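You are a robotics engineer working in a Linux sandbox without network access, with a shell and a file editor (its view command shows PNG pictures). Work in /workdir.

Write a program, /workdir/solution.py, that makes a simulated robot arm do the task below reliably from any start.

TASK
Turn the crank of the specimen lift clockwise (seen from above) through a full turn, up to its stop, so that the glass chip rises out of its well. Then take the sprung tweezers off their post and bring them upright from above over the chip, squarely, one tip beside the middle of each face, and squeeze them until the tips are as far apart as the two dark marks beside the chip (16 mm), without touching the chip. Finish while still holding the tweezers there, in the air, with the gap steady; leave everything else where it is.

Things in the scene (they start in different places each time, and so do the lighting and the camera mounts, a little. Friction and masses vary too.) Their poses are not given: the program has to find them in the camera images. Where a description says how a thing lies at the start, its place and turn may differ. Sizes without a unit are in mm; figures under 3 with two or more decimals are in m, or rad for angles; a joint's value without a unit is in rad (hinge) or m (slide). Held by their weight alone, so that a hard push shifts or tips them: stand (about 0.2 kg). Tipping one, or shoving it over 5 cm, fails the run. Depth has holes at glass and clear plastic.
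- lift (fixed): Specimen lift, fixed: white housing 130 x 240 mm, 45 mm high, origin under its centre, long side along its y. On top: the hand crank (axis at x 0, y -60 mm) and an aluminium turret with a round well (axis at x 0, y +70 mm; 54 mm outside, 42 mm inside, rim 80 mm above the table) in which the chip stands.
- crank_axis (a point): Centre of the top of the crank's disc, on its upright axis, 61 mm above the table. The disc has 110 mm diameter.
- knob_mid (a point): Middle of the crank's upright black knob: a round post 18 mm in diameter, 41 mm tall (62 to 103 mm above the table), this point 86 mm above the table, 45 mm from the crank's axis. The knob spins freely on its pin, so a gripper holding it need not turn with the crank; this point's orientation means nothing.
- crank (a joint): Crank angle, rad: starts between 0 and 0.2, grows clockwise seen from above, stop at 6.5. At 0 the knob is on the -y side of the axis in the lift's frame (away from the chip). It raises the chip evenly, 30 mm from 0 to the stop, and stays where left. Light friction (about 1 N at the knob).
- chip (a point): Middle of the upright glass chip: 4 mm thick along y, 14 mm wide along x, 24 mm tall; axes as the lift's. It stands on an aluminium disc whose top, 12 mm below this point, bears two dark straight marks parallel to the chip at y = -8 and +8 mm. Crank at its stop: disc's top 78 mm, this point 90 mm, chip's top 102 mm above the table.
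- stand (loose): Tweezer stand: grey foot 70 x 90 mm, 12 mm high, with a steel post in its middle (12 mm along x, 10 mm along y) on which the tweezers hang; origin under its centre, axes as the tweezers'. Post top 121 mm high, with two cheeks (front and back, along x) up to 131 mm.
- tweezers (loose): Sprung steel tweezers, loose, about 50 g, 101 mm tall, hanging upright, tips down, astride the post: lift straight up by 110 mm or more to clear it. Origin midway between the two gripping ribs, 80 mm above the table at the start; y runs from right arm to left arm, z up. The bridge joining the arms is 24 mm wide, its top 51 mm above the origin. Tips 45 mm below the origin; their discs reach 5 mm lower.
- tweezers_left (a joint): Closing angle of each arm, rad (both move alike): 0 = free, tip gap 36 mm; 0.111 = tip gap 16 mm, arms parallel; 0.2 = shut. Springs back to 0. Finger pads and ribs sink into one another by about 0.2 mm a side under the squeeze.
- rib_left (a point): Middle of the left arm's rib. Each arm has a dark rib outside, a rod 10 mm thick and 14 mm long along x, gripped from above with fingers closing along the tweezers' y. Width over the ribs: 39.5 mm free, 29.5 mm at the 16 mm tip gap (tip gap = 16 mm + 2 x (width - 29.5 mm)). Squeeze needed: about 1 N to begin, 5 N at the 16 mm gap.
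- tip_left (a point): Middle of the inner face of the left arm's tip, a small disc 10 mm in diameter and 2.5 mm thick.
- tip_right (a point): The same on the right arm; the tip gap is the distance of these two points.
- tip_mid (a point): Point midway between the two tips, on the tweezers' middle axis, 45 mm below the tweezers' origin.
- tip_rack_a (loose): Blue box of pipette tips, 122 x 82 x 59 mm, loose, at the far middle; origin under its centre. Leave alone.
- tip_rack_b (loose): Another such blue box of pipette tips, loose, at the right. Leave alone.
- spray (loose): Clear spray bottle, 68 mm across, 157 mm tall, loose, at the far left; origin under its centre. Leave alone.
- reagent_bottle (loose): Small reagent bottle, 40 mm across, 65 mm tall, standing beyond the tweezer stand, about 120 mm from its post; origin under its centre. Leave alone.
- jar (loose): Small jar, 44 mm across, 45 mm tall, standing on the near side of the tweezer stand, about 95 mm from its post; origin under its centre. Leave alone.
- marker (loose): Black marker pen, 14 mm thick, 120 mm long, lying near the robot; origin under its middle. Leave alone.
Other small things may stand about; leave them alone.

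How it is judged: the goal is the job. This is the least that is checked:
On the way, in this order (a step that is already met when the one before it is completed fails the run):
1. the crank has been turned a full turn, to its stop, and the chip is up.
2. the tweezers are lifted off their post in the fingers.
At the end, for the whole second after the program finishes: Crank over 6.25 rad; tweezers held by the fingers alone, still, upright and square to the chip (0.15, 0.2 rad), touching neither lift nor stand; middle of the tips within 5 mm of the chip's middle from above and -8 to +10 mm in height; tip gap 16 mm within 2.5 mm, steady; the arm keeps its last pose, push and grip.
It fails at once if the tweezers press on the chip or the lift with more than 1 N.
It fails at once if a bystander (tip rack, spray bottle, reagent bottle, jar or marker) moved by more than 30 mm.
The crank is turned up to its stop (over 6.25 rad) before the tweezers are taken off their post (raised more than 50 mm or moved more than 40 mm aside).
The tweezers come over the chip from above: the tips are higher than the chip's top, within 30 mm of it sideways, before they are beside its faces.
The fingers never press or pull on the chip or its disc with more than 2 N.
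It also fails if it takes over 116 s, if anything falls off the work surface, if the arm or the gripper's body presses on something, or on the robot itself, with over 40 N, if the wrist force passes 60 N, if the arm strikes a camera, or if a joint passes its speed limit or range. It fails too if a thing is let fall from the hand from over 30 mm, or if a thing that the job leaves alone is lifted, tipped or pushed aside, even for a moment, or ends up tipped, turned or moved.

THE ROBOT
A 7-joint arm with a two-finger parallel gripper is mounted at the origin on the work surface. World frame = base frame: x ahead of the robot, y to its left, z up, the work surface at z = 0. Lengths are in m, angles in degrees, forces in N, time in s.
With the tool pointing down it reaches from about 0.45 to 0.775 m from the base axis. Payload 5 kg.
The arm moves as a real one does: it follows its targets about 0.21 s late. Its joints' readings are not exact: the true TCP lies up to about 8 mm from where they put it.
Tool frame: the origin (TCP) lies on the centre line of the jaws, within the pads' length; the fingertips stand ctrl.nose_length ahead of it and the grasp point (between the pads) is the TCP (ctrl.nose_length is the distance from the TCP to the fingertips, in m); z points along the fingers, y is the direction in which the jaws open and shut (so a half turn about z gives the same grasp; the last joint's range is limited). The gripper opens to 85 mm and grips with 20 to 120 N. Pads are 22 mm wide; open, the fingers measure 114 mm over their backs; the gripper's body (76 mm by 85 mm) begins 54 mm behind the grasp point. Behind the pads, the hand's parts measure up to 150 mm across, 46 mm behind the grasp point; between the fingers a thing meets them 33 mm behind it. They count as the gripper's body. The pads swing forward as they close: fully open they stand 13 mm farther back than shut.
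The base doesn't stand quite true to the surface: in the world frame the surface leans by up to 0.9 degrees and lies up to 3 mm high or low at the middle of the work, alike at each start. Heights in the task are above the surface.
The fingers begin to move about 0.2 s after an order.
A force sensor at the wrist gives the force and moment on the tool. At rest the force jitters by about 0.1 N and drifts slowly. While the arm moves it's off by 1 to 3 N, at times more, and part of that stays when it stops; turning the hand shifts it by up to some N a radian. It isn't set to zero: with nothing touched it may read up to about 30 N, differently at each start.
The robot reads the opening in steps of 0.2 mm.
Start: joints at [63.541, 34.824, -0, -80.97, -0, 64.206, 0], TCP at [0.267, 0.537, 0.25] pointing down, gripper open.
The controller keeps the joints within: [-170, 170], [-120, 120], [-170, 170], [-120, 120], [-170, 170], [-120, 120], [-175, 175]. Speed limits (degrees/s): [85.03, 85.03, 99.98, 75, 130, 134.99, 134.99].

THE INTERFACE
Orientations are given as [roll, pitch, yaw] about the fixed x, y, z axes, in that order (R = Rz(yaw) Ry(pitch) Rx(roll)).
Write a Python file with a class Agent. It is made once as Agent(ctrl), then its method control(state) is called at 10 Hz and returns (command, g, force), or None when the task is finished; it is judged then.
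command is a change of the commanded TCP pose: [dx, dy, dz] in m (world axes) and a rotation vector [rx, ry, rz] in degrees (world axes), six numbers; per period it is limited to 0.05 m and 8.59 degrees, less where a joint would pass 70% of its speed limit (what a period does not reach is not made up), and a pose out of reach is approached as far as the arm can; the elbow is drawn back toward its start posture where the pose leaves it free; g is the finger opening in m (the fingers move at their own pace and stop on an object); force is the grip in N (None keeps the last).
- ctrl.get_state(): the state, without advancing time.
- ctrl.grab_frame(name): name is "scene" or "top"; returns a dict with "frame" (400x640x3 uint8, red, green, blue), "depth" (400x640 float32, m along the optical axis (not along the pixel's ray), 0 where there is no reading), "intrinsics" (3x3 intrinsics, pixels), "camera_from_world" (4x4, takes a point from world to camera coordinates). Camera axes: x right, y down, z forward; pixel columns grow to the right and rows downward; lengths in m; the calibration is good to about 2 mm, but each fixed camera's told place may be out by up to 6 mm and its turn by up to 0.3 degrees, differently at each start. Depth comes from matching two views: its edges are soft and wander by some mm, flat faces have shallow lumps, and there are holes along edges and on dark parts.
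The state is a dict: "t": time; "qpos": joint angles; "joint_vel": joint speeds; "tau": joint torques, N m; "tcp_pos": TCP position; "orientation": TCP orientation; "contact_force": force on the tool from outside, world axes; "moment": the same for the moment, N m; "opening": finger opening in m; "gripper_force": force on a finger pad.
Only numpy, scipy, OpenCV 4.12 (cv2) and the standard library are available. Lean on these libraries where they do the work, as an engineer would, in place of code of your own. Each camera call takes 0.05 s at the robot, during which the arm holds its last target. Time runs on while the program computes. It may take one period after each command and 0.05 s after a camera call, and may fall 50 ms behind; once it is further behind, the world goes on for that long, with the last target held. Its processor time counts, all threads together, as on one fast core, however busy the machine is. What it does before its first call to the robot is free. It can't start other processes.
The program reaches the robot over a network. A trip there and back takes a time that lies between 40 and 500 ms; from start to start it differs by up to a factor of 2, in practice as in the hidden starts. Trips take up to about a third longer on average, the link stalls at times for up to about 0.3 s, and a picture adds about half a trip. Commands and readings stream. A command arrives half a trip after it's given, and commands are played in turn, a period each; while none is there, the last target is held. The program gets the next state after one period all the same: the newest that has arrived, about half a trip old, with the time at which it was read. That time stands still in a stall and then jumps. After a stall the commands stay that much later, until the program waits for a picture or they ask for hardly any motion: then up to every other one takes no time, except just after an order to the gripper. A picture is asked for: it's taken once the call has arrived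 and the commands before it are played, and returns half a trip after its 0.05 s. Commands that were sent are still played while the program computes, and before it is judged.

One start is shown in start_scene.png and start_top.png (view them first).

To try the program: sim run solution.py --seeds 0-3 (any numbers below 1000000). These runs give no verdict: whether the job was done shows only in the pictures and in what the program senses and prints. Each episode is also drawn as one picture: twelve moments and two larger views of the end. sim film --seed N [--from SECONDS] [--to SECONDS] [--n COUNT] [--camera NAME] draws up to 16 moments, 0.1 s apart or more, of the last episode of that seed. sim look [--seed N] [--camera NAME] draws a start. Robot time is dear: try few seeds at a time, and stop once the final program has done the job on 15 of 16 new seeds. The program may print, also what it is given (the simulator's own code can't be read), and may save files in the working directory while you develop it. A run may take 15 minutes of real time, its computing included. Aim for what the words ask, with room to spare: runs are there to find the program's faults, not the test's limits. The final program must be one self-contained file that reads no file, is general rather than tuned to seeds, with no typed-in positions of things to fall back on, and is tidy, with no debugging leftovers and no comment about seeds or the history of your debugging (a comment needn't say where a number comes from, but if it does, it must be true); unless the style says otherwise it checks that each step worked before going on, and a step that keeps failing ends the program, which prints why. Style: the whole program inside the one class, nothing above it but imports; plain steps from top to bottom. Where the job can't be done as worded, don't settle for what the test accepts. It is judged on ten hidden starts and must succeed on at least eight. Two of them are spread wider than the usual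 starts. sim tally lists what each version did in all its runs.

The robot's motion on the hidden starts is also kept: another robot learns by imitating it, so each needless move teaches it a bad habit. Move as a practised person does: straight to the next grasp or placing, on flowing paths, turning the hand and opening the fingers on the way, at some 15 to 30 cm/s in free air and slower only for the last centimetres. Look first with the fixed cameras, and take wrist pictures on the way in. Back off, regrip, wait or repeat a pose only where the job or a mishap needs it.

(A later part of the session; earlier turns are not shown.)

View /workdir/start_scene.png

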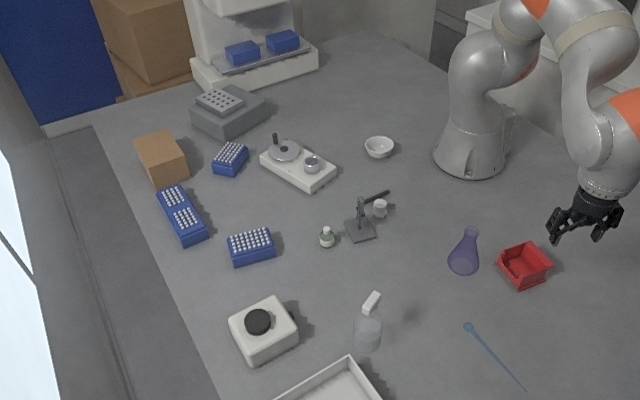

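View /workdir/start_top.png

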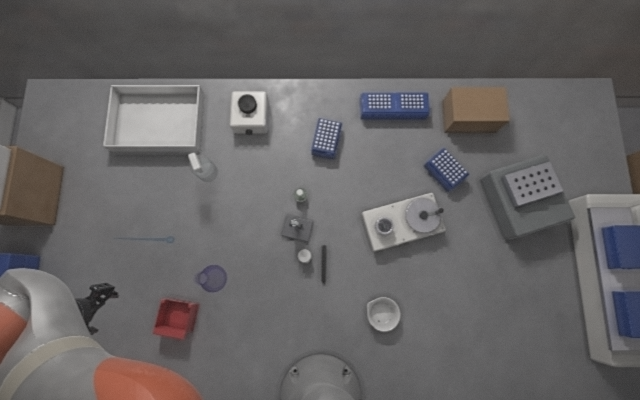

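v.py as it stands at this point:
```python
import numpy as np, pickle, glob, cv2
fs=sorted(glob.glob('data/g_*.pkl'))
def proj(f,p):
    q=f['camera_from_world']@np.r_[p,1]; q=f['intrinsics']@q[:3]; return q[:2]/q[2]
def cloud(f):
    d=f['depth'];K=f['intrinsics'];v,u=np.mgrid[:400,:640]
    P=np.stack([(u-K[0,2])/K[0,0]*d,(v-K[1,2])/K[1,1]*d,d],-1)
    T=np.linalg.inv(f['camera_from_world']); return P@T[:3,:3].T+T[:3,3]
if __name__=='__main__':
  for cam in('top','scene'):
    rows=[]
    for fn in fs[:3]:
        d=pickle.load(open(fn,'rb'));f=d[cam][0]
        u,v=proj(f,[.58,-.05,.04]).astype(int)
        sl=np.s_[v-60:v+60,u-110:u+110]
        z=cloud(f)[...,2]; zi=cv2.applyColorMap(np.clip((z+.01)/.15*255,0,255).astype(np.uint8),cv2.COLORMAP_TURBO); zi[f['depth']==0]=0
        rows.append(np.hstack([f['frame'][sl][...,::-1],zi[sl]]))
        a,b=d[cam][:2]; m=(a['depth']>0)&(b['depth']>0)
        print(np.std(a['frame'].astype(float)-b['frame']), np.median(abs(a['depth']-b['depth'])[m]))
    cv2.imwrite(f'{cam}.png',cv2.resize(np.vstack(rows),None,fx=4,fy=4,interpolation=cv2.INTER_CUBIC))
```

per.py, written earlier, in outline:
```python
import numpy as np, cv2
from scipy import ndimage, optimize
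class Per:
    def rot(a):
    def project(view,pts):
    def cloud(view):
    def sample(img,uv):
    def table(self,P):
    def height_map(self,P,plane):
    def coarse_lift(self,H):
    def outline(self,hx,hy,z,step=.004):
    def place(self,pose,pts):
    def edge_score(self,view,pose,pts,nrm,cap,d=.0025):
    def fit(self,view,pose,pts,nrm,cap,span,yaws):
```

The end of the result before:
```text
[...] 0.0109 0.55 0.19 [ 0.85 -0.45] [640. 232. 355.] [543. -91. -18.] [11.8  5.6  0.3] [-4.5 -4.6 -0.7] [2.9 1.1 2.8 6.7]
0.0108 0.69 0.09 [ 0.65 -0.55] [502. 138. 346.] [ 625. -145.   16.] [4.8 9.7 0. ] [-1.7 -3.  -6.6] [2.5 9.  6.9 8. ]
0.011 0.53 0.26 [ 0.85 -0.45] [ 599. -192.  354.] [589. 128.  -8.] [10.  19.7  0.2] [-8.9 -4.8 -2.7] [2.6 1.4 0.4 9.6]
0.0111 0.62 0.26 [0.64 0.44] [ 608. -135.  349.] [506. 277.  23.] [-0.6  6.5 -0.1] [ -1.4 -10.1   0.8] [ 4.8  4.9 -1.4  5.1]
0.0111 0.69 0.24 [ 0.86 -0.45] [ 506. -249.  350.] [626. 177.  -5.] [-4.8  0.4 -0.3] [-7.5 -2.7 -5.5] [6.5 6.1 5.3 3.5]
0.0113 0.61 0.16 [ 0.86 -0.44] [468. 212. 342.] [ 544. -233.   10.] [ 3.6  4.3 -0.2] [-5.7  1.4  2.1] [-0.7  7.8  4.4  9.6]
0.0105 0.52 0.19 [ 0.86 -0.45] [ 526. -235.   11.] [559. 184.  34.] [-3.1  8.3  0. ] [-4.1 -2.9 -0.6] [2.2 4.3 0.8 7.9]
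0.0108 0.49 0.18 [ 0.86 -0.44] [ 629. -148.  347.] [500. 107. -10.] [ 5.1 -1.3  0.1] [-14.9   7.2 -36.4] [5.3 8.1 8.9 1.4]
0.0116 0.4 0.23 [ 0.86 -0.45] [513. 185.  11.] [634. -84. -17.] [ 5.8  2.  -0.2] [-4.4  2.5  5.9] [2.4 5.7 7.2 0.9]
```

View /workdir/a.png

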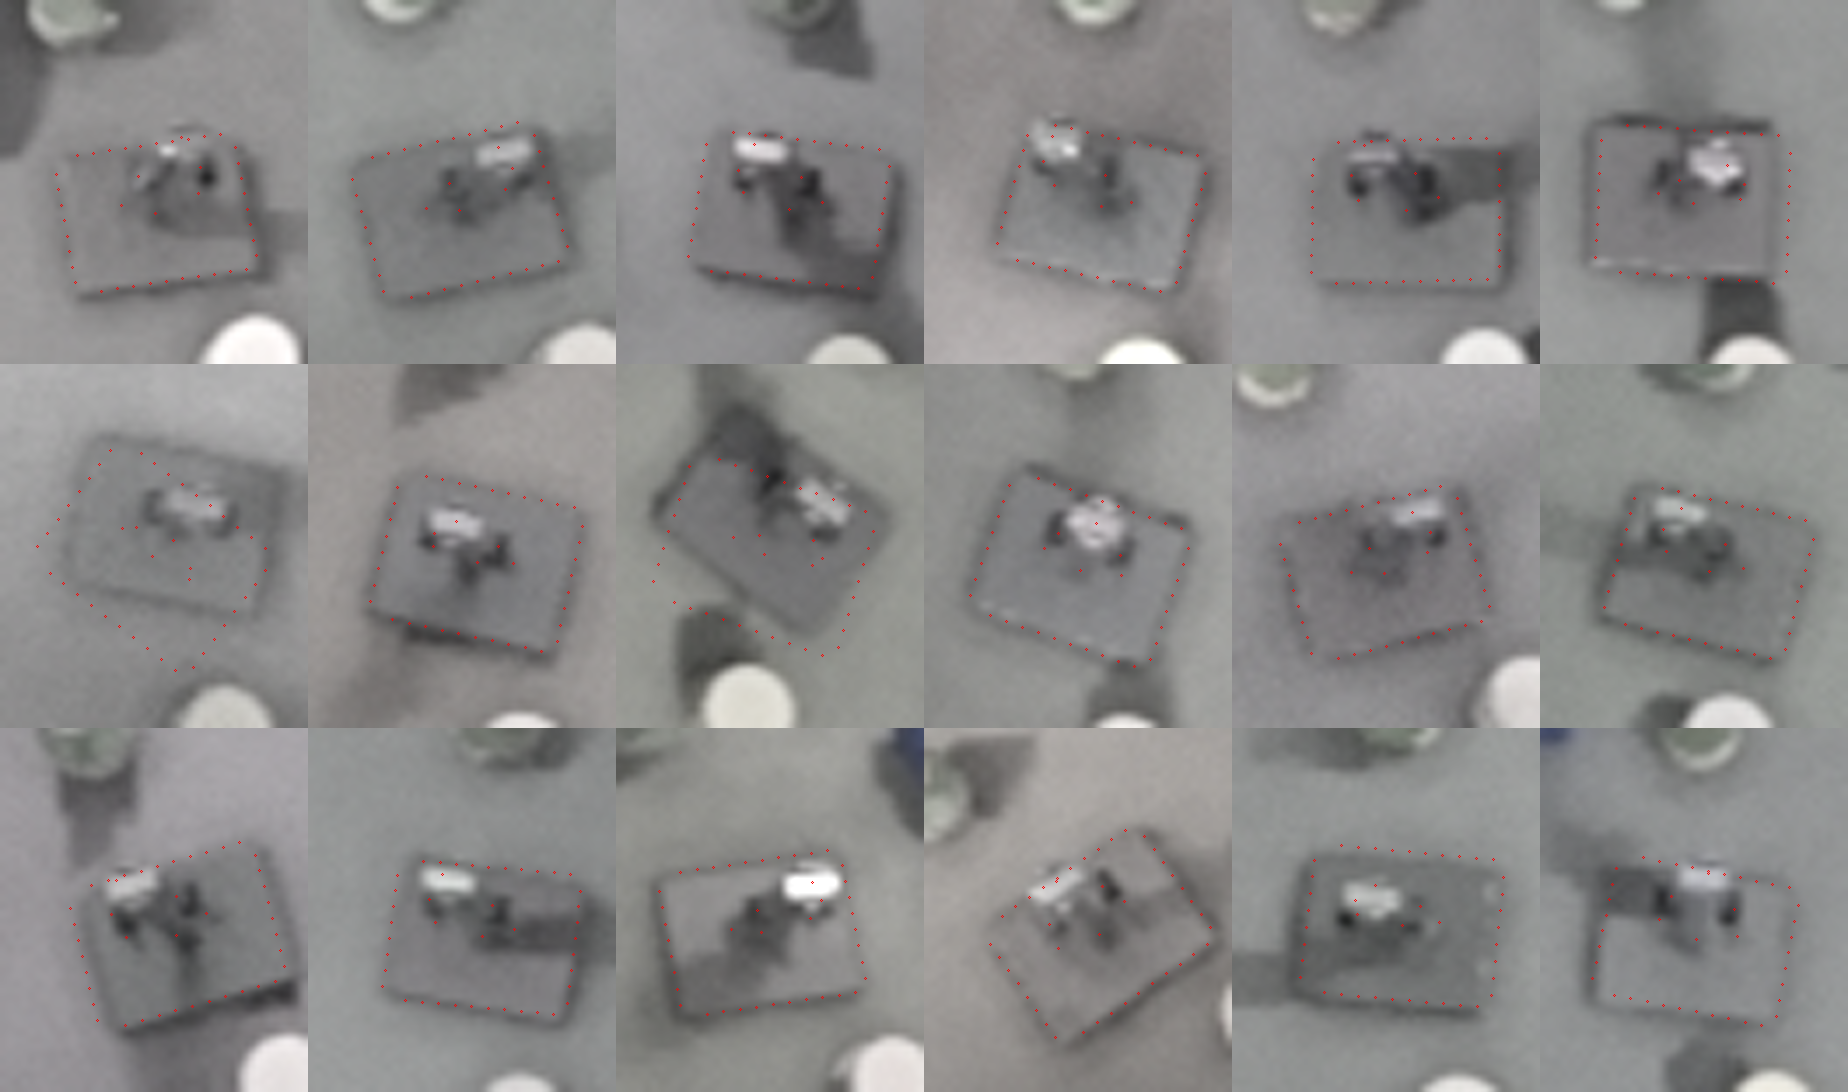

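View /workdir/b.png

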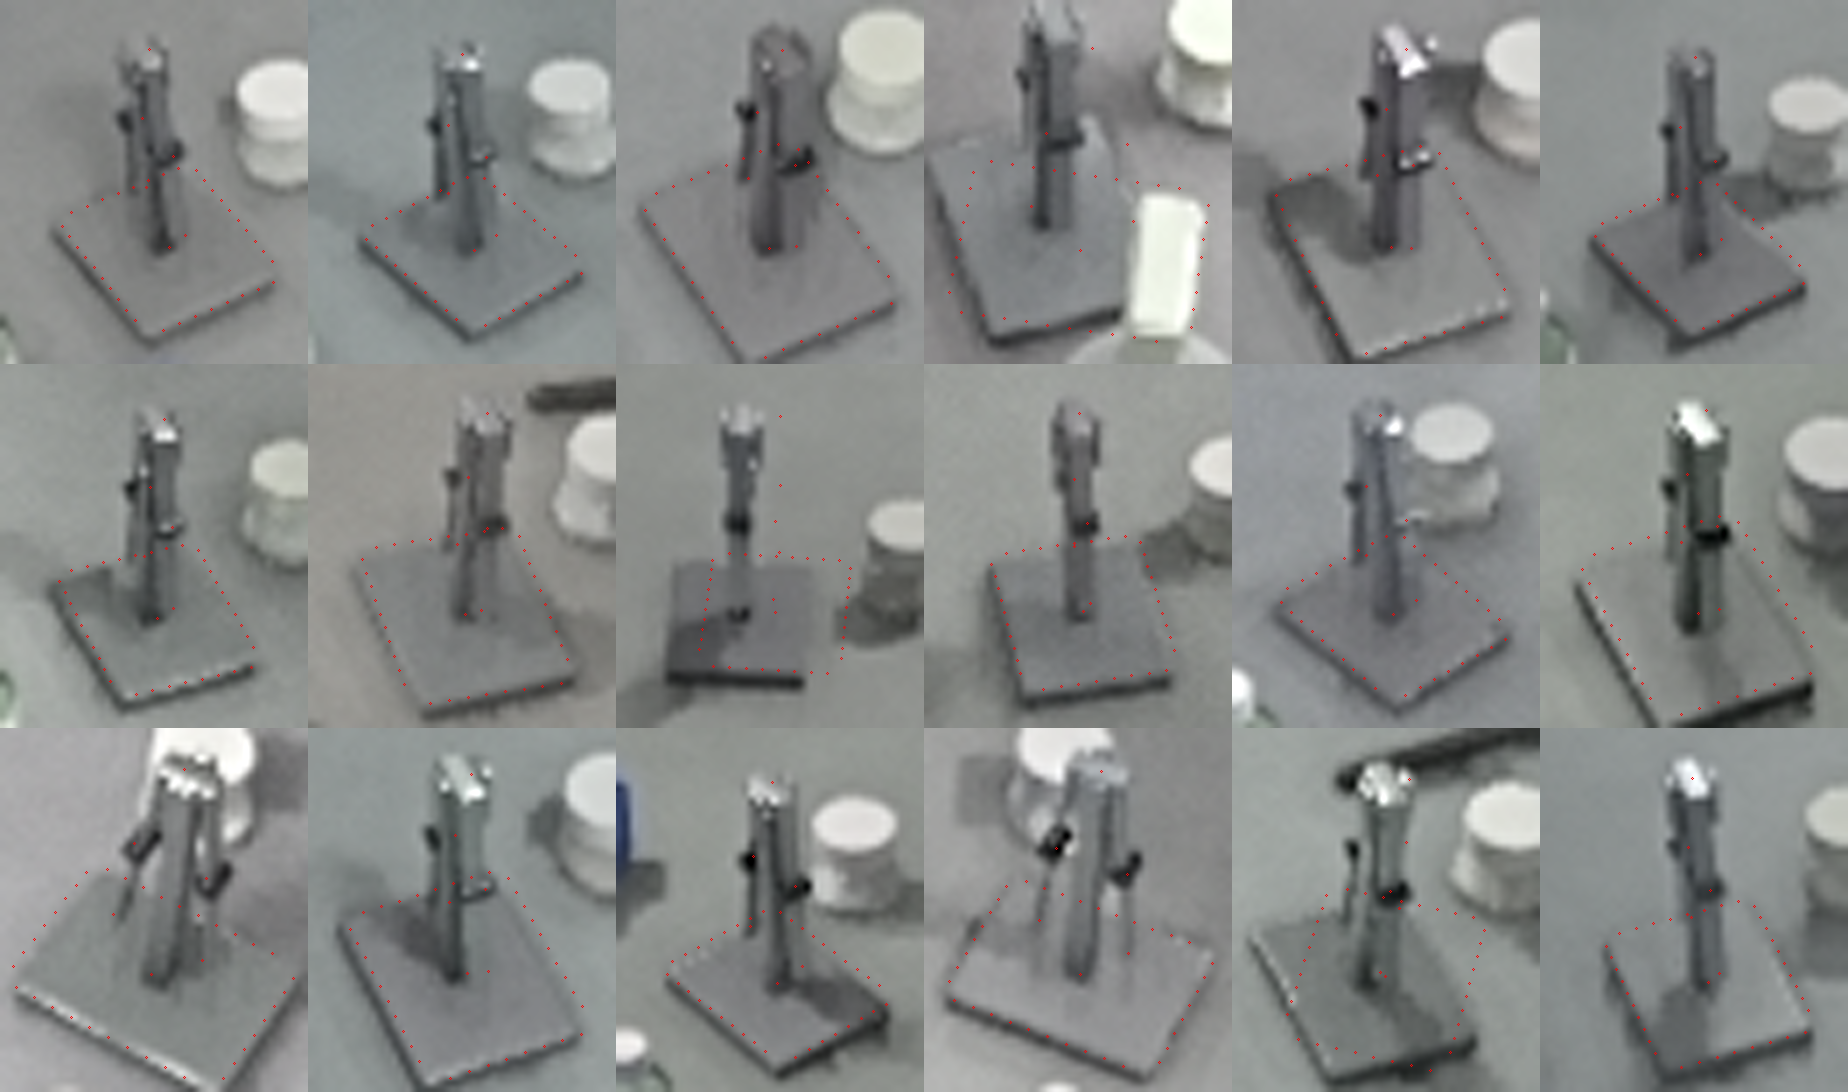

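```bash
cd /workdir; cat > t7.py <<'E'
from v import *
from per import *
p=Per();res=pickle.load(open('init.pkl','rb'));p.plane=np.array([.002,.005,-.001])
I=[]
for k in(0,3,8,9,12,17):
    fn=fs[k];d=pickle.load(open(fn,'rb'));v=d['scene'][0];l=res[fn][0]['scene'][0]
    im=np.mean([g['frame'] for g in d['scene']],0)[...,::-1]
    u,w=proj(v,[l[0],l[1],.05]).astype(int);im=im[w-50:w+50,u-53:u+53];im=im*140/np.median(im)
    im=cv2.resize(np.clip(im,0,255).astype(np.uint8),None,fx=6,fy=6,interpolation=cv2.INTER_CUBIC)
    a=np.arange(0,6.28,.3)
    pts=np.r_[p.outline(.065,.12,.045,.012)[0],p.outline(.065,.12,0,.012)[0],np.c_[.055*np.cos(a),.055*np.sin(a)-.06,0*a+.061],np.c_[.027*np.cos(a),.027*np.sin(a)+.07,0*a+.08],[[0,-.06,.061]]]
    for c_ in (p.project(v,p.place(l,pts))-[u-53,w-50]+.5)*6: cv2.circle(im,tuple(c_.astype(int).tolist()),1,(0,0,255))
    I.append(im)
cv2.imwrite('a.png',np.vstack([np.hstack(I[:3]),np.hstack(I[3:])]))
E
python3 t7.py
```

View /workdir/a.png

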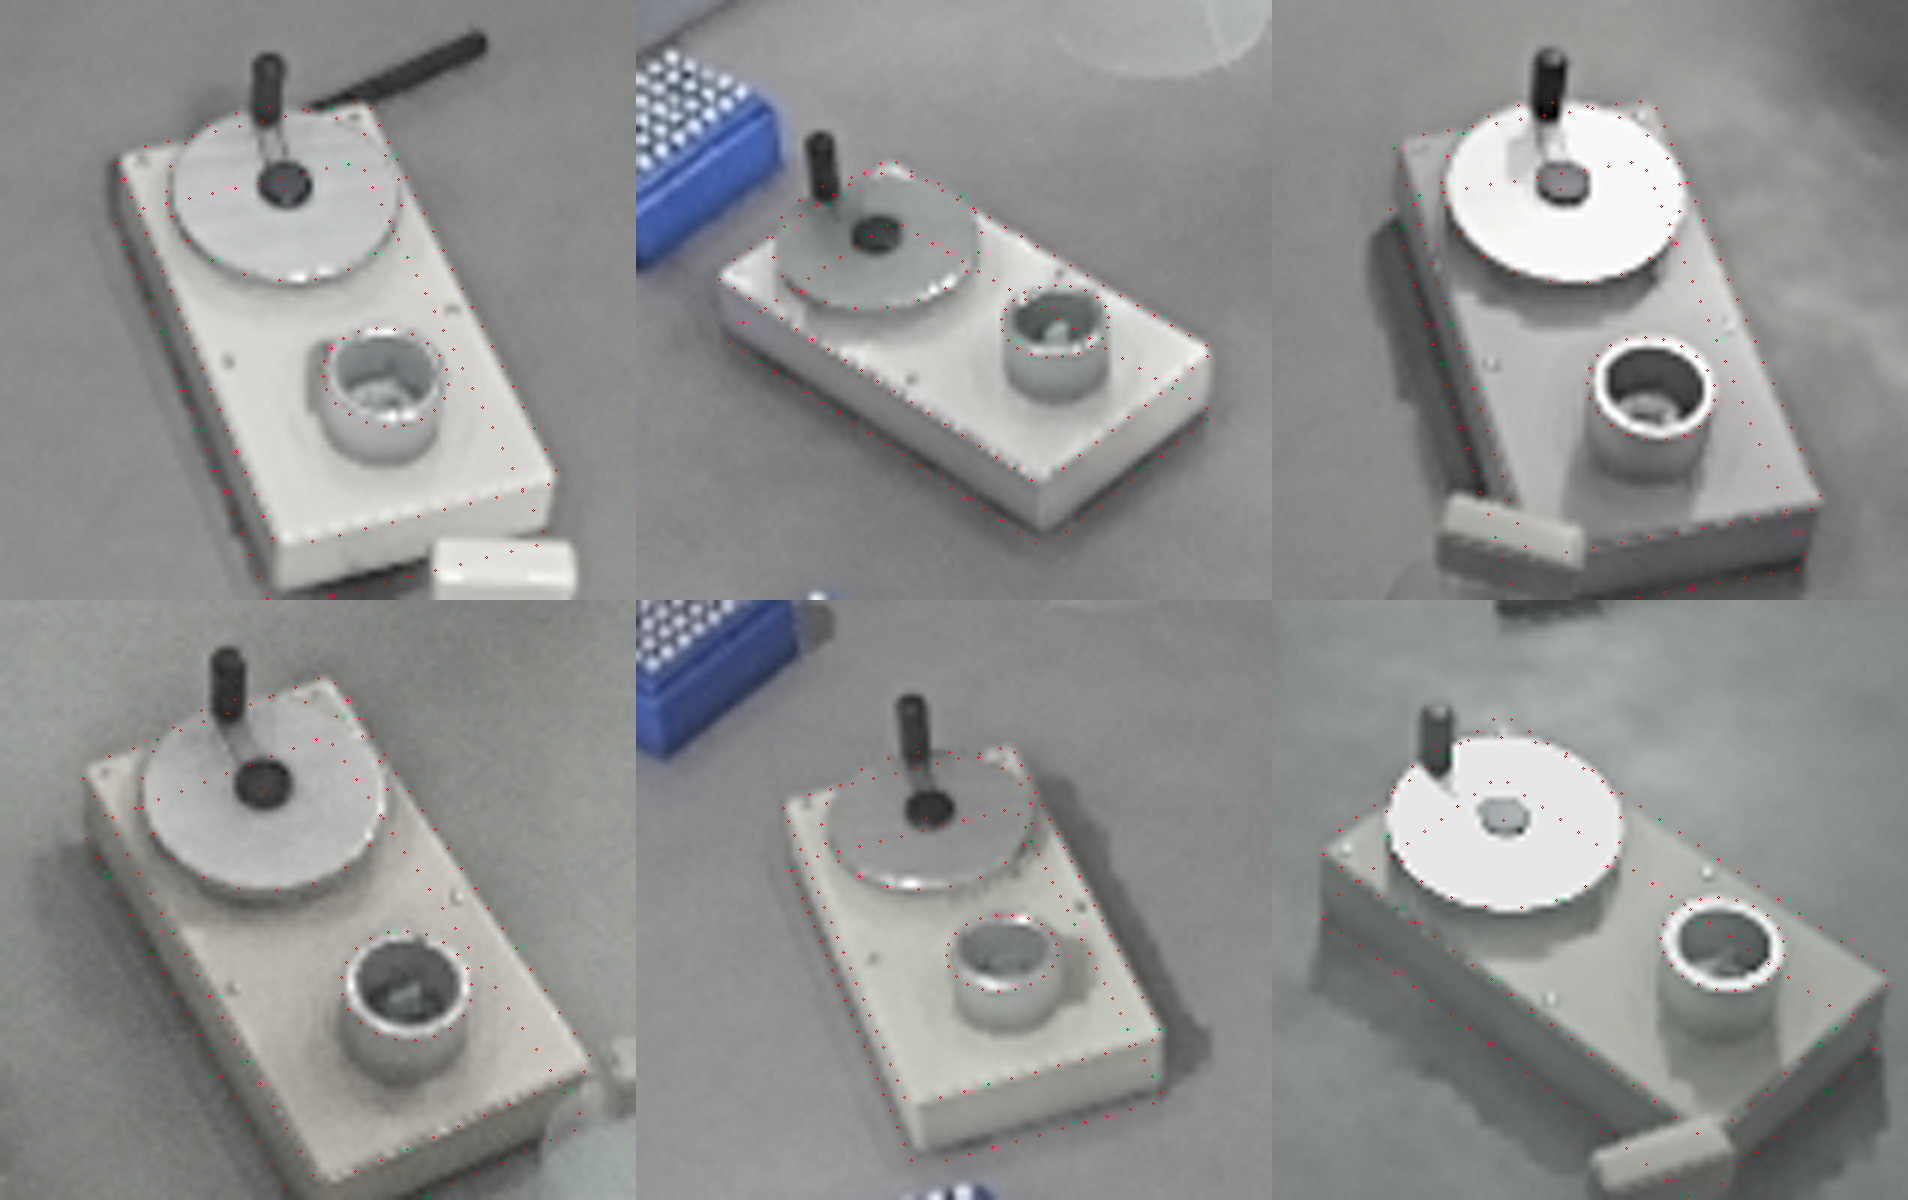

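```bash
cd /workdir; cat > rc.py <<'E'
from per import *
class RC(Per):
    Q=dict(hubr=13,hubz=63,disct=53,skirt=5,halo=3,bevel=1,armw=6,armt=1,bridgex=6,bridgez=121,cheek=3,cheeky=5,cheekz=110,tipw=3,hinge=121,knobr=9,fx=35,fy=45,ribx=7,knobtop=103,hx=65,hy=120)
    @staticmethod
    def box(x,y,z0,z1,at=(0,0)):
        ring=np.array([[x,y],[-x,y],[-x,-y],[x,-y]],float)+at
        return np.stack([np.c_[ring,[z]*4] for z in(z0,z1)])
    @staticmethod
    def post(r,z0,z1,at=(0,0),n=20):
        a=(np.arange(n)+.5)*2*np.pi/n
        return np.stack([np.c_[r*np.cos(a)+at[0],r*np.sin(a)+at[1],[z]*n] for z in(z0,z1)])
    def lift_model(s,crank):
        q=s.Q;knob=(-45*np.sin(crank),-60-45*np.cos(crank))
        return [(0,s.box(q['hx'],q['hy'],q['skirt'],45),.5,0),(1,s.post(55,q['disct'],61,(0,-60),32),.3,-.1),(2,s.post(q['hubr'],61,q['hubz'],(0,-60)),-.7,-.7),
                (3,s.post(q['knobr'],62,q['knobtop'],knob),-.7,-.8),(3,s.post(27,45,80,(0,70)),.5,.1),(4,s.post(21,80,80,(0,70)),-.2,0)]
    def tweezers_model(s,gap,z=80):
        q=s.Q;out=[];lean=(gap-16)/180
        for side in(-1,1):
            y=lambda h:side*(9.75+lean*(45-h))
            arm=np.stack([s.box(q['tipw'],q['armt'],z-50,z,(0,y(-50)))[0],s.box(q['armw'],q['armt'],z,z+45,(0,y(45)))[1]])
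            rib=s.post(5,-q['ribx'],q['ribx'],(y(0),z),8)[...,[2,0,1]]
            out+=[(side,arm,-.2,-.2),(side*1.1,rib,-.8,-.8)]
        return out
    def stand_model(s,view_side):
        q=s.Q
        tw=[(4+o*view_side,*r) for o,*r in s.tweezers_model(36)]
        return [(0,s.box(q['fx']+q['halo'],q['fy']+q['halo'],0,0),-.1,0),(1,s.box(q['fx'],q['fy'],0,12),-.2,-.45),(2,s.box(q['fx']-q['bevel'],q['fy']-q['bevel'],12,12),-.07,0),
           (4,s.box(6,5,12,121),-.3,-.3),(6,s.box(q['bridgex'],12,q['bridgez'],131),.35,-.1),(4.5,s.box(6+q['cheek'],q['cheeky'],q['cheekz'],131),.1,-.2)]+tw
    def draw(s,view,parts,pose,roi,k=4):
        lab=np.zeros((roi[3]*k,roi[2]*k),np.uint8);shade=[0.]
        for _,prism,top,side in sorted(parts,key=lambda p:p[0]):
            uv=(s.project(view,s.place(pose,prism*.001))-roi[:2]+.5)*k-.5
            n=uv.shape[1];nx=np.roll(uv,-1,1)
            quads=np.stack([uv[0],nx[0],nx[1],uv[1]],1)
            for face,c in [*zip(quads,len(shade)+np.arange(n)*4//n),(uv[1],len(shade)+4),(uv[0,::-1],len(shade)+4)]:
                if cv2.contourArea(face.astype(np.float32),True)<0: cv2.fillConvexPoly(lab,np.round(face*16).astype(np.int32),int(c),cv2.LINE_8,4)
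            shade+=[side]*4+[top]
        return lab,np.array(shade,np.float32)
    @staticmethod
    def detail(img,blur):
        return cv2.GaussianBlur(img,(0,0),blur)-cv2.GaussianBlur(img,(0,0),2.)
    def paint(s,lab,shade,roi):
        return s.detail(cv2.resize(shade[lab],tuple(roi[2:].tolist()),interpolation=cv2.INTER_AREA),s.BL)
    BL=.65
    def window(s,view,parts,pose,margin):
        uv=s.project(view,s.place(pose,np.vstack([p[1].reshape(-1,3) for p in parts])*.001))
        lo=np.floor(uv.min(0)-margin).astype(int);return np.r_[lo,np.ceil(uv.max(0)+margin).astype(int)-lo]
    def crop(s,view,roi):
        g=cv2.getRectSubPix(view['gray'],tuple(roi[2:].tolist()),tuple((roi[:2]+(roi[2:]-1)/2).tolist()))
        return s.detail(g/np.median(g),.5)
    def prep(s,view):
        view['gray']=view['frame'].astype(np.float32).mean(2);return view
    def match(s,view,parts,pose,reach):
        roi=s.window(view,parts,pose,3);t=s.paint(*s.draw(view,parts,pose,roi),roi)
        im=s.crop(view,roi+np.array([-1,-1,2,2])*reach)
        sc=cv2.matchTemplate(np.tanh(im/.06),np.tanh(t/.06),cv2.TM_CCORR_NORMED)
        _,best,_,at=cv2.minMaxLoc(sc)
        c=s.place(pose,np.array([[0,0,.04]]));uv=s.project(view,c+np.array([[0,0,0],[.001,0,0],[0,.001,0]]))
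        out=pose.copy();out[:2]+=.001*np.linalg.solve((uv[1:]-uv[0]).T,np.array(at)-reach)
        return best,out
    def refine(s,view,model,pose,steps,iters=6):
        pose=pose.copy();roi=s.window(view,model(pose),pose,5);y=s.crop(view,roi).ravel();h,w=roi[3],roi[2]
        cell=(np.arange(h*4)[:,None]//4*w+np.arange(w*4)//4);wt=np.ones_like(y)
        for it in range(iters):
            lab,shade=s.draw(view,model(pose),pose,roi);n=len(shade)
            cover=np.bincount((cell*n+lab).ravel(),minlength=h*w*n).reshape(h,w,n).astype(np.float32)/16
            A=s.detail(cover,s.BL).reshape(-1,n)
            for _ in range(2):
                c=(shade+np.linalg.solve(A.T@(A*wt[:,None])+.02*np.eye(n),A.T@(wt*(y-A@shade)))).astype(np.float32)
                r=y-A@c;wt=1/(1+(r/s.SC)**2)
            J=np.stack([(s.paint(s.draw(view,model(pose+d),pose+d,roi)[0],c,roi)-s.paint(s.draw(view,model(pose-d),pose-d,roi)[0],c,roi)).ravel()/2 for d in np.diag(steps)],1)
            B=np.c_[J,A];N=B.T@(B*wt[:,None])+np.diag([1e-4]*len(steps)+[.02]*n)
            dx=np.linalg.solve(N,B.T@(wt*r))[:len(steps)]
            pose+=np.clip(dx*1.4,-2,2)*steps
        s.dbg=(y.reshape(h,w),(A@c).reshape(h,w),c,np.log1p((r/s.SC)**2).sum()-np.log1p((y/s.SC)**2).sum())
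        return pose
    SC=.04
E
cat > t8.py <<'E'
from v import *
from rc import *
import time
np.set_printoptions(suppress=True,linewidth=170)
p=RC();res=pickle.load(open('init.pkl','rb'));p.plane=np.array([.002,.005,-.001])
U=np.array([1e3,1e3,57.3,57.3])
def smodel(v):
    cam=np.linalg.inv(v['camera_from_world'])[:3,3]
    return lambda q:p.stand_model(np.sign((cam[:2]-q[:2])@p.rot(q[2])[:2,1]))
if __name__=='__main__':
  out={};I={'top':[],'scene':[]};D=[]
  for fn in fs:
    d=pickle.load(open(fn,'rb'));_,L,S=res[fn];t=time.time();l={};s={}
    V={n:p.prep(d[n][0]) for n in('top','scene')}
    for n,v in V.items():
        L0=np.r_[L if n=='top' else l['top'][:3],.1 if n=='top' else l['top'][3]]
        q,L0=max((p.match(v,p.lift_model(.1),L0+[0,0,a,0],8) for a in np.arange(-2,3)*.035),key=lambda r:r[0])
        l[n]=p.refine(v,lambda q:p.lift_model(q[3]),L0,np.array([.001,.001,.01,.025]))
    t1=time.time()-t
    c=[]
    for a in np.radians(np.arange(-90,90,6)):
        r={n:p.match(v,smodel(v)(S+[0,0,a]),S+np.r_[(l[n]-L[[0,1,2,2]])[:2],a],5) for n,v in V.items()}
        c.append((sum(x[0] for x in r.values()),r))
    b=max(c,key=lambda x:x[0])[1]
    for n,v in V.items():
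        s[n]=p.refine(v,smodel(v),b[n][1],np.array([.001,.001,.025]))
        im=np.hstack(p.dbg[:2]);im=cv2.resize(np.clip(128+im*500,0,255).astype(np.uint8),None,fx=4,fy=4,interpolation=cv2.INTER_CUBIC)
        z=np.zeros((280,470),np.uint8);z[:im.shape[0],:im.shape[1]]=im[:280,:470];I[n].append(z)
    dl=(l['scene']-l['top'])*U;ds=(s['scene']-s['top'])*U[:3]-dl[:3];D.append(np.r_[dl,ds])
    print((l['top']*U).round(1),dl.round(1),(s['top']*U[:3]).round(1),ds.round(1),[round(x[0],2) for x in b.values()],round(t1,2),round(time.time()-t,2))
    out[fn]=l,s
  print(np.mean(D,0).round(2),np.std(D,0).round(2))
  pickle.dump(out,open('fit.pkl','wb'))
  for n,k in(('a','top'),('b','scene')): cv2.imwrite(n+'.png',np.vstack([np.hstack(I[k][i:i+4]) for i in(0,4,8,12)]))
E
OMP_NUM_THREADS=1 python3 t8.py
```

View /workdir/b.png

```text
[544.4 202.1 343.7   8.4] [-3.7  9.9 -0.3 -2.7] [ 656.5 -151.5    2.1] [-2.7  4.  -0.4] [0.33, 0.55] 0.22 0.45
[529.3 127.8 340.6   6.7] [-10.7   0.1  -0.1  -0.2] [ 593.7 -207.4   10.4] [-2.4 -1.8 -0.1] [0.56, 0.51] 0.22 0.44
[ 586.  -215.     3.3    7.4] [ 3.9  6.9  0.  -1.6] [606.3 184.2  -5. ] [-1.8 -1.8  0.8] [0.58, 0.48] 0.21 0.43
[ 602.2 -181.2   18.     5.3] [13.9 -1.3  0.2  0. ] [636.4 220.1 -14.6] [-3.3 -2.1 -0.7] [0.5, 0.45] 0.21 0.43
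[ 438.6 -237.9  351.4   -0.1] [ 6.  -5.8  0.1  3.2] [623.5 164.2  -8.1] [-4.3  4.5  1.2] [0.43, 0.53] 0.18 0.39
[506.1 153.5 342.8   2.4] [2.1 1.7 0.8 2.3] [ 481.1 -154.2    1.4] [ 1.  -4.2 -2.2] [0.52, 0.53] 0.2 0.41
[599.  165.  354.6   7.5] [15.1 -2.8  0.6  2.9] [421.3 -90.9 -10. ] [-0.8 -1.4 -1.5] [0.63, 0.6] 0.2 0.41
[ 631.8 -143.2   14.5    6.6] [6.8 6.1 0.  2.6] [505.   92.4 -12.4] [-1.  -3.8 -0.4] [0.69, 0.56] 0.21 0.43
[512.6 259.5 341.3   4.1] [ 6.6 -0.3 -0.1 -2. ] [ 395.5 -232.6  -33.3] [-1.9 -4.   0.4] [0.51, 0.68] 0.21 0.4
[640.2 232.2 355.1   5. ] [10.9  4.2  0.3 -0.6] [543.5 -90.5 -18.7] [-2.3 -2.8 -1.6] [0.54, 0.58] 0.23 0.46
[501.4 138.2 345.9   3.3] [ 4.9  8.7  0.5 -1.1] [ 625.2 -146.4   15.1] [-1.1 -1.2 -2.6] [0.49, 0.45] 0.21 0.44
[ 599.3 -192.5  353.8    3.8] [ 8.8 21.4  0.   1.7] [588.3 130.3  -9.5] [-2.3 -5.  -0.4] [0.5, 0.61] 0.19 0.4
[ 608.3 -135.8  348.9   10. ] [-1.2  6.7 -0.1 -2.1] [505.3 271.6  23.7] [-1.2 -1.4 -0.2] [0.57, 0.38] 0.19 0.39
[ 505.5 -250.4  350.4    5.6] [-4.7  0.9  0.2 -1.2] [623.7 173.8 -11.7] [-2.7 -1.8  0.3] [0.56, 0.57] 0.18 0.39
[468.2 212.1 341.8   5. ] [ 2.8  3.5 -0.4  3.5] [ 543.  -232.5   11. ] [-3.1  3.1 -1.2] [0.63, 0.45] 0.21 0.42
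[ 526.5 -235.8   11.     4.5] [-3.3  6.8  0.3  2.9] [557.7 182.5  33.3] [-4.1 -1.6 -0.9] [0.43, 0.49] 0.19 0.41
[ 629.5 -148.   347.4    4.4] [ 5.  -0.2 -0.6 -3.3] [495.6 109.2 -10.5] [-1.1  0.8  1.4] [0.54, 0.49] 0.18 0.4
[512.9 185.3  11.6   2. ] [ 5.5  3.  -0.2  2.3] [631.8 -81.6 -11.1] [-1.1 -1.7 -0.9] [0.51, 0.66] 0.22 0.42
[ 3.83  3.86  0.08  0.37 -2.01 -1.24 -0.51] [6.46 5.91 0.35 2.22 1.26 2.64 1.06]
```

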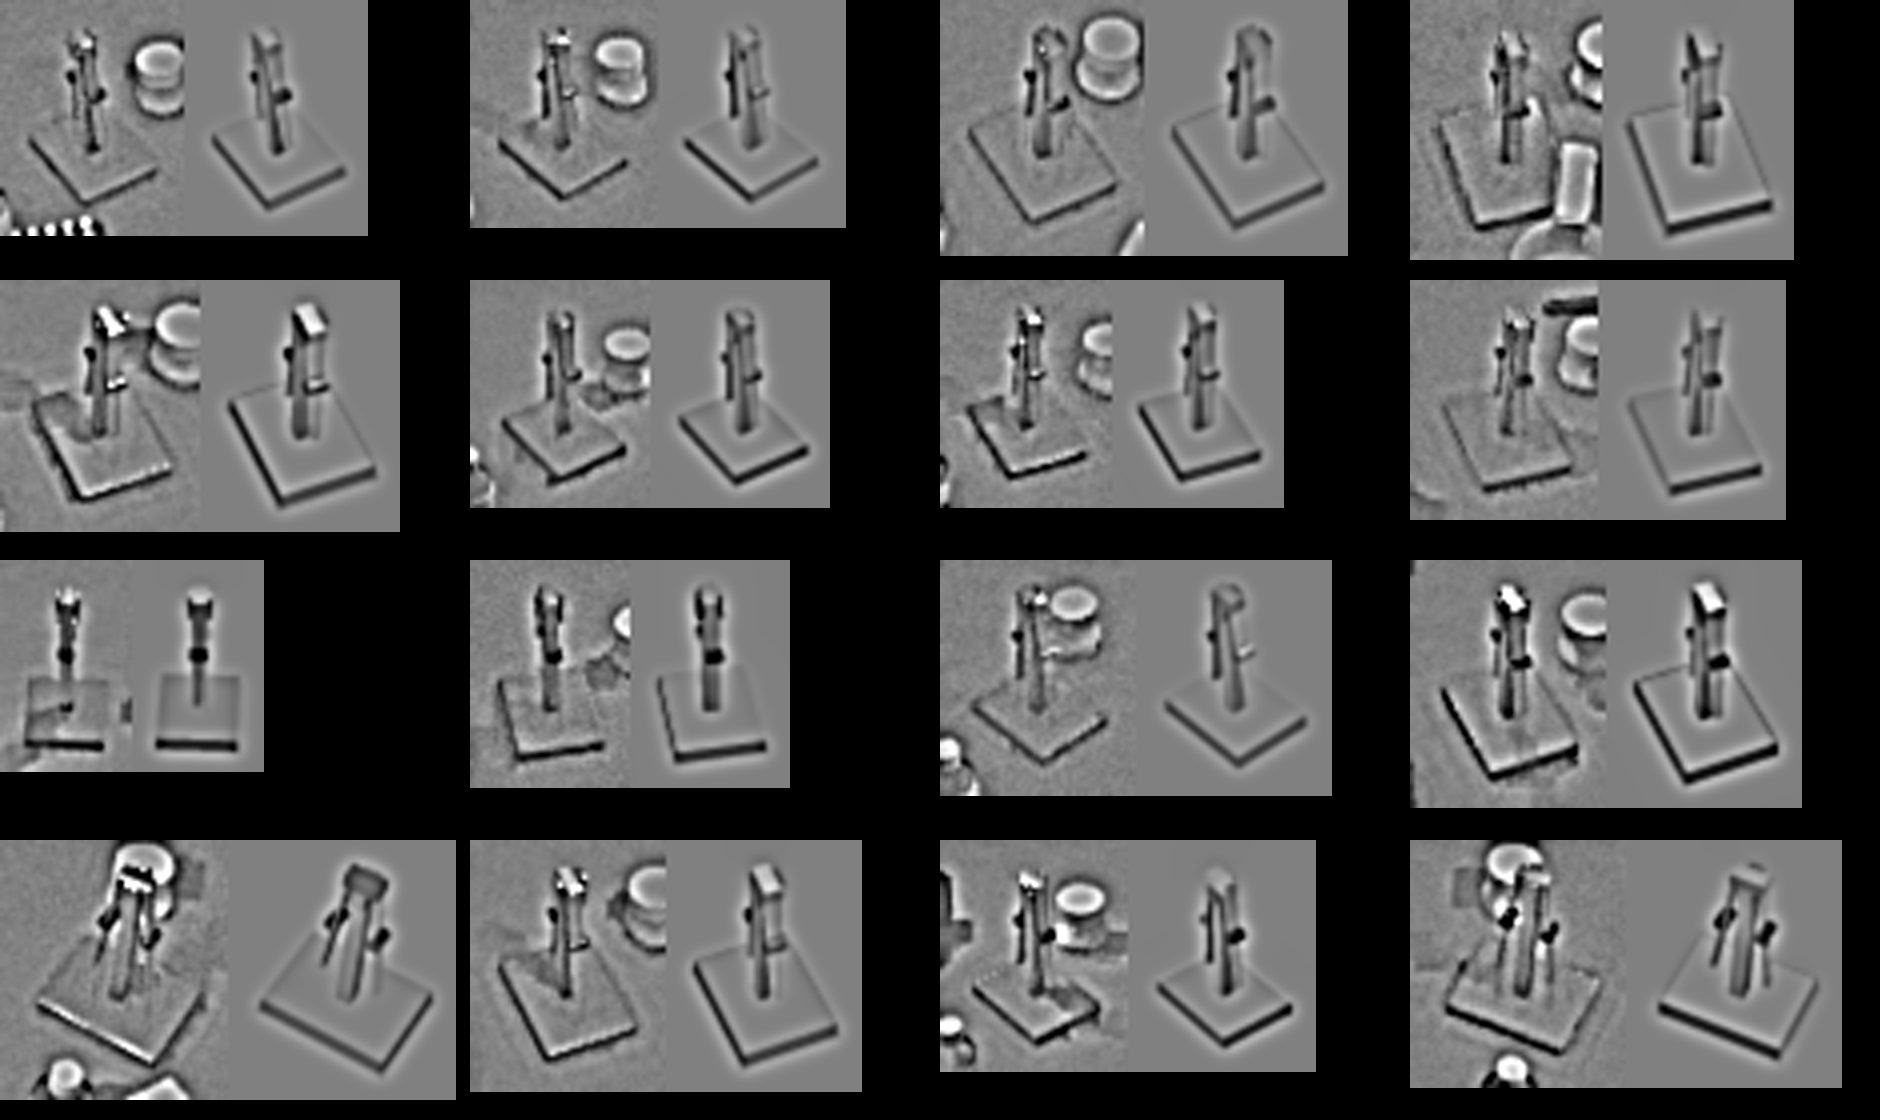

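```bash
cd /workdir; python3 - <<'E'
s=open('rc.py').read()
s=s.replace("hx=65,","f0=0,f1=12,lb=1.5,htop=45,wellr=21,hx=65,").replace("s.box(q['fx'],q['fy'],0,12)","s.box(q['fx'],q['fy'],q['f0'],q['f1'])")
s=s.replace("q['skirt'],45),.5,0),","q['skirt'],q['htop']),.5,0),(.5,s.box(q['hx']-q['lb'],q['hy']-q['lb'],45,45),.5,0),").replace("s.post(21,80","s.post(q['wellr'],80")
open('rc.py','w').write(s)
E
cat > t9.py <<'E'
from t8 import *
from multiprocessing import Pool
import sys
fit=pickle.load(open('fit.pkl','rb'));data={fn:pickle.load(open(fn,'rb')) for fn in fs}
def one(a):
    fn,n,which,Q,pose,it=a;p.Q=Q;p.BL=Q['BL']/10;v=p.prep(data[fn][n][0])
    if which==0: r=p.refine(v,lambda q:p.lift_model(q[3]),pose,np.array([.001,.001,.01,.025]),it)
    else: r=p.refine(v,smodel(v),pose,np.array([.001,.001,.025]),it)
    return r,p.dbg[3]
Q=dict(RC.Q,BL=5)
keys=[['hubr','hubz','disct','skirt','knobr','knobtop','lb','htop','wellr'],['BL','f0','f1','halo','bevel','armw','armt','bridgex','bridgez','cheek','cheeky','cheekz','tipw','ribx']]
with Pool(4) as P:
  for which in(1,0):
    ks=[(fn,n) for fn in fs for n in('top','scene')];poses=[fit[fn][which][n] for fn,n in ks]
    ev=lambda Q,it:P.map(one,[(fn,n,which,Q,q,it) for (fn,n),q in zip(ks,poses)])
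    for st in(2,1,.5):
        poses=[r[0] for r in ev(Q,6)];cur=np.mean([r[1] for r in ev(Q,2)])
        for k in keys[which]:
            for sg in(1,-1):
                while True:
                    Z=dict(Q);Z[k]+=sg*st
                    if Z[k]<0 or Z['BL']<3: break
                    c=np.mean([r[1] for r in ev(Z,2)])
                    if c<cur-.05: Q,cur=Z,c
                    else: break
        print(cur,{k:Q[k] for k in keys[which]},flush=True)
E
export OMP_NUM_THREADS=1; time python3 t9.py
```

```text
-506.5228 {'BL': 7, 'f0': 4, 'f1': 12, 'halo': 3, 'bevel': 3, 'armw': 4, 'armt': 1, 'bridgex': 4, 'bridgez': 123, 'cheek': 3, 'cheeky': 5, 'cheekz': 108, 'tipw': 3, 'ribx': 5}
-516.7633 {'BL': 7, 'f0': 4, 'f1': 11, 'halo': 5, 'bevel': 2, 'armw': 3, 'armt': 1, 'bridgex': 4, 'bridgez': 123, 'cheek': 3, 'cheeky': 5, 'cheekz': 108, 'tipw': 4, 'ribx': 6}
-518.54584 {'BL': 7, 'f0': 3.5, 'f1': 10.5, 'halo': 4.5, 'bevel': 2, 'armw': 3, 'armt': 1, 'bridgex': 4, 'bridgez': 123, 'cheek': 3, 'cheeky': 5, 'cheekz': 108, 'tipw': 4, 'ribx': 6}
-2337.2266 {'hubr': 13, 'hubz': 69, 'disct': 45, 'skirt': 13, 'knobr': 7, 'knobtop': 103, 'lb': 1.5, 'htop': 49, 'wellr': 21}
-2362.5674 {'hubr': 13, 'hubz': 67, 'disct': 45, 'skirt': 13, 'knobr': 7, 'knobtop': 102, 'lb': 1.5, 'htop': 49, 'wellr': 20}
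-2365.6914 {'hubr': 13, 'hubz': 68.0, 'disct': 45, 'skirt': 13.5, 'knobr': 7, 'knobtop': 102.5, 'lb': 1.5, 'htop': 49, 'wellr': 20}

real	0m51.206s
user	3m10.705s
sys	0m1.934s
```

```bash
cd /workdir; python3 - <<'E'
s=open('rc.py').read()
s=s.replace("interpolation=cv2.INTER_AREA),s.BL)","interpolation=cv2.INTER_AREA),1)").replace("s.detail(cover,s.BL)","s.detail(cover,1)").replace("np.median(g),.5)","np.median(g),0)")
s=s.replace("""    @staticmethod
    def detail(img,blur):
        return cv2.GaussianBlur(img,(0,0),blur)-cv2.GaussianBlur(img,(0,0),2.)""","""    def detail(s,img,lens):
        G=lambda a,r:cv2.GaussianBlur(a,(0,0),r)
        if lens:
            img=G(img,s.Q['BL']/20);img=img+s.Q['SH']/10*(img-G(img,s.Q['SR']/10))
        return G(img,.5)-G(img,2.)""").replace("Q=dict(","Q=dict(BL=12,SH=6,SR=12,")
open('rc.py','w').write(s)
s=open('t9.py').read()
s=s.replace("Q=dict(RC.Q,BL=5)","Q=dict(RC.Q,f0=3,armw=4,bridgex=4,bridgez=123,cheekz=108,ribx=6,tipw=4,bevel=2,hubz=65)").replace("['hubr'","['BL','SH','SR','hubr'").replace("['BL','f0','f1',","['f0',").replace("'htop',","").replace("in(1,0)","in(0,1)")
open('t9.py','w').write(s)
E
export OMP_NUM_THREADS=1; time python3 t9.py
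```

```text
-2336.9517 {'BL': 14, 'SH': 4, 'SR': 16, 'hubr': 13, 'hubz': 69, 'disct': 45, 'skirt': 13, 'knobr': 7, 'knobtop': 103, 'lb': 1.5, 'wellr': 21}
-2361.095 {'BL': 14, 'SH': 3, 'SR': 18, 'hubr': 13, 'hubz': 68, 'disct': 45, 'skirt': 13, 'knobr': 7, 'knobtop': 102, 'lb': 1.5, 'wellr': 20}
-2362.3728 {'BL': 13.0, 'SH': 3, 'SR': 18, 'hubr': 13, 'hubz': 68, 'disct': 45, 'skirt': 13.5, 'knobr': 7, 'knobtop': 102.5, 'lb': 1.5, 'wellr': 20}
-511.97955 {'f0': 5, 'halo': 3, 'bevel': 2, 'armw': 4, 'armt': 1, 'bridgex': 4, 'bridgez': 123, 'cheek': 3, 'cheeky': 5, 'cheekz': 108, 'tipw': 4, 'ribx': 6}
-514.5179 {'f0': 5, 'halo': 4, 'bevel': 2, 'armw': 4, 'armt': 1, 'bridgex': 4, 'bridgez': 123, 'cheek': 3, 'cheeky': 5, 'cheekz': 108, 'tipw': 4, 'ribx': 6}
-515.7062 {'f0': 5, 'halo': 3.5, 'bevel': 2, 'armw': 3.0, 'armt': 0.5, 'bridgex': 4, 'bridgez': 123, 'cheek': 2.5, 'cheeky': 5, 'cheekz': 108, 'tipw': 4, 'ribx': 6}

real	0m52.042s
user	3m14.245s
sys	0m1.958s
```

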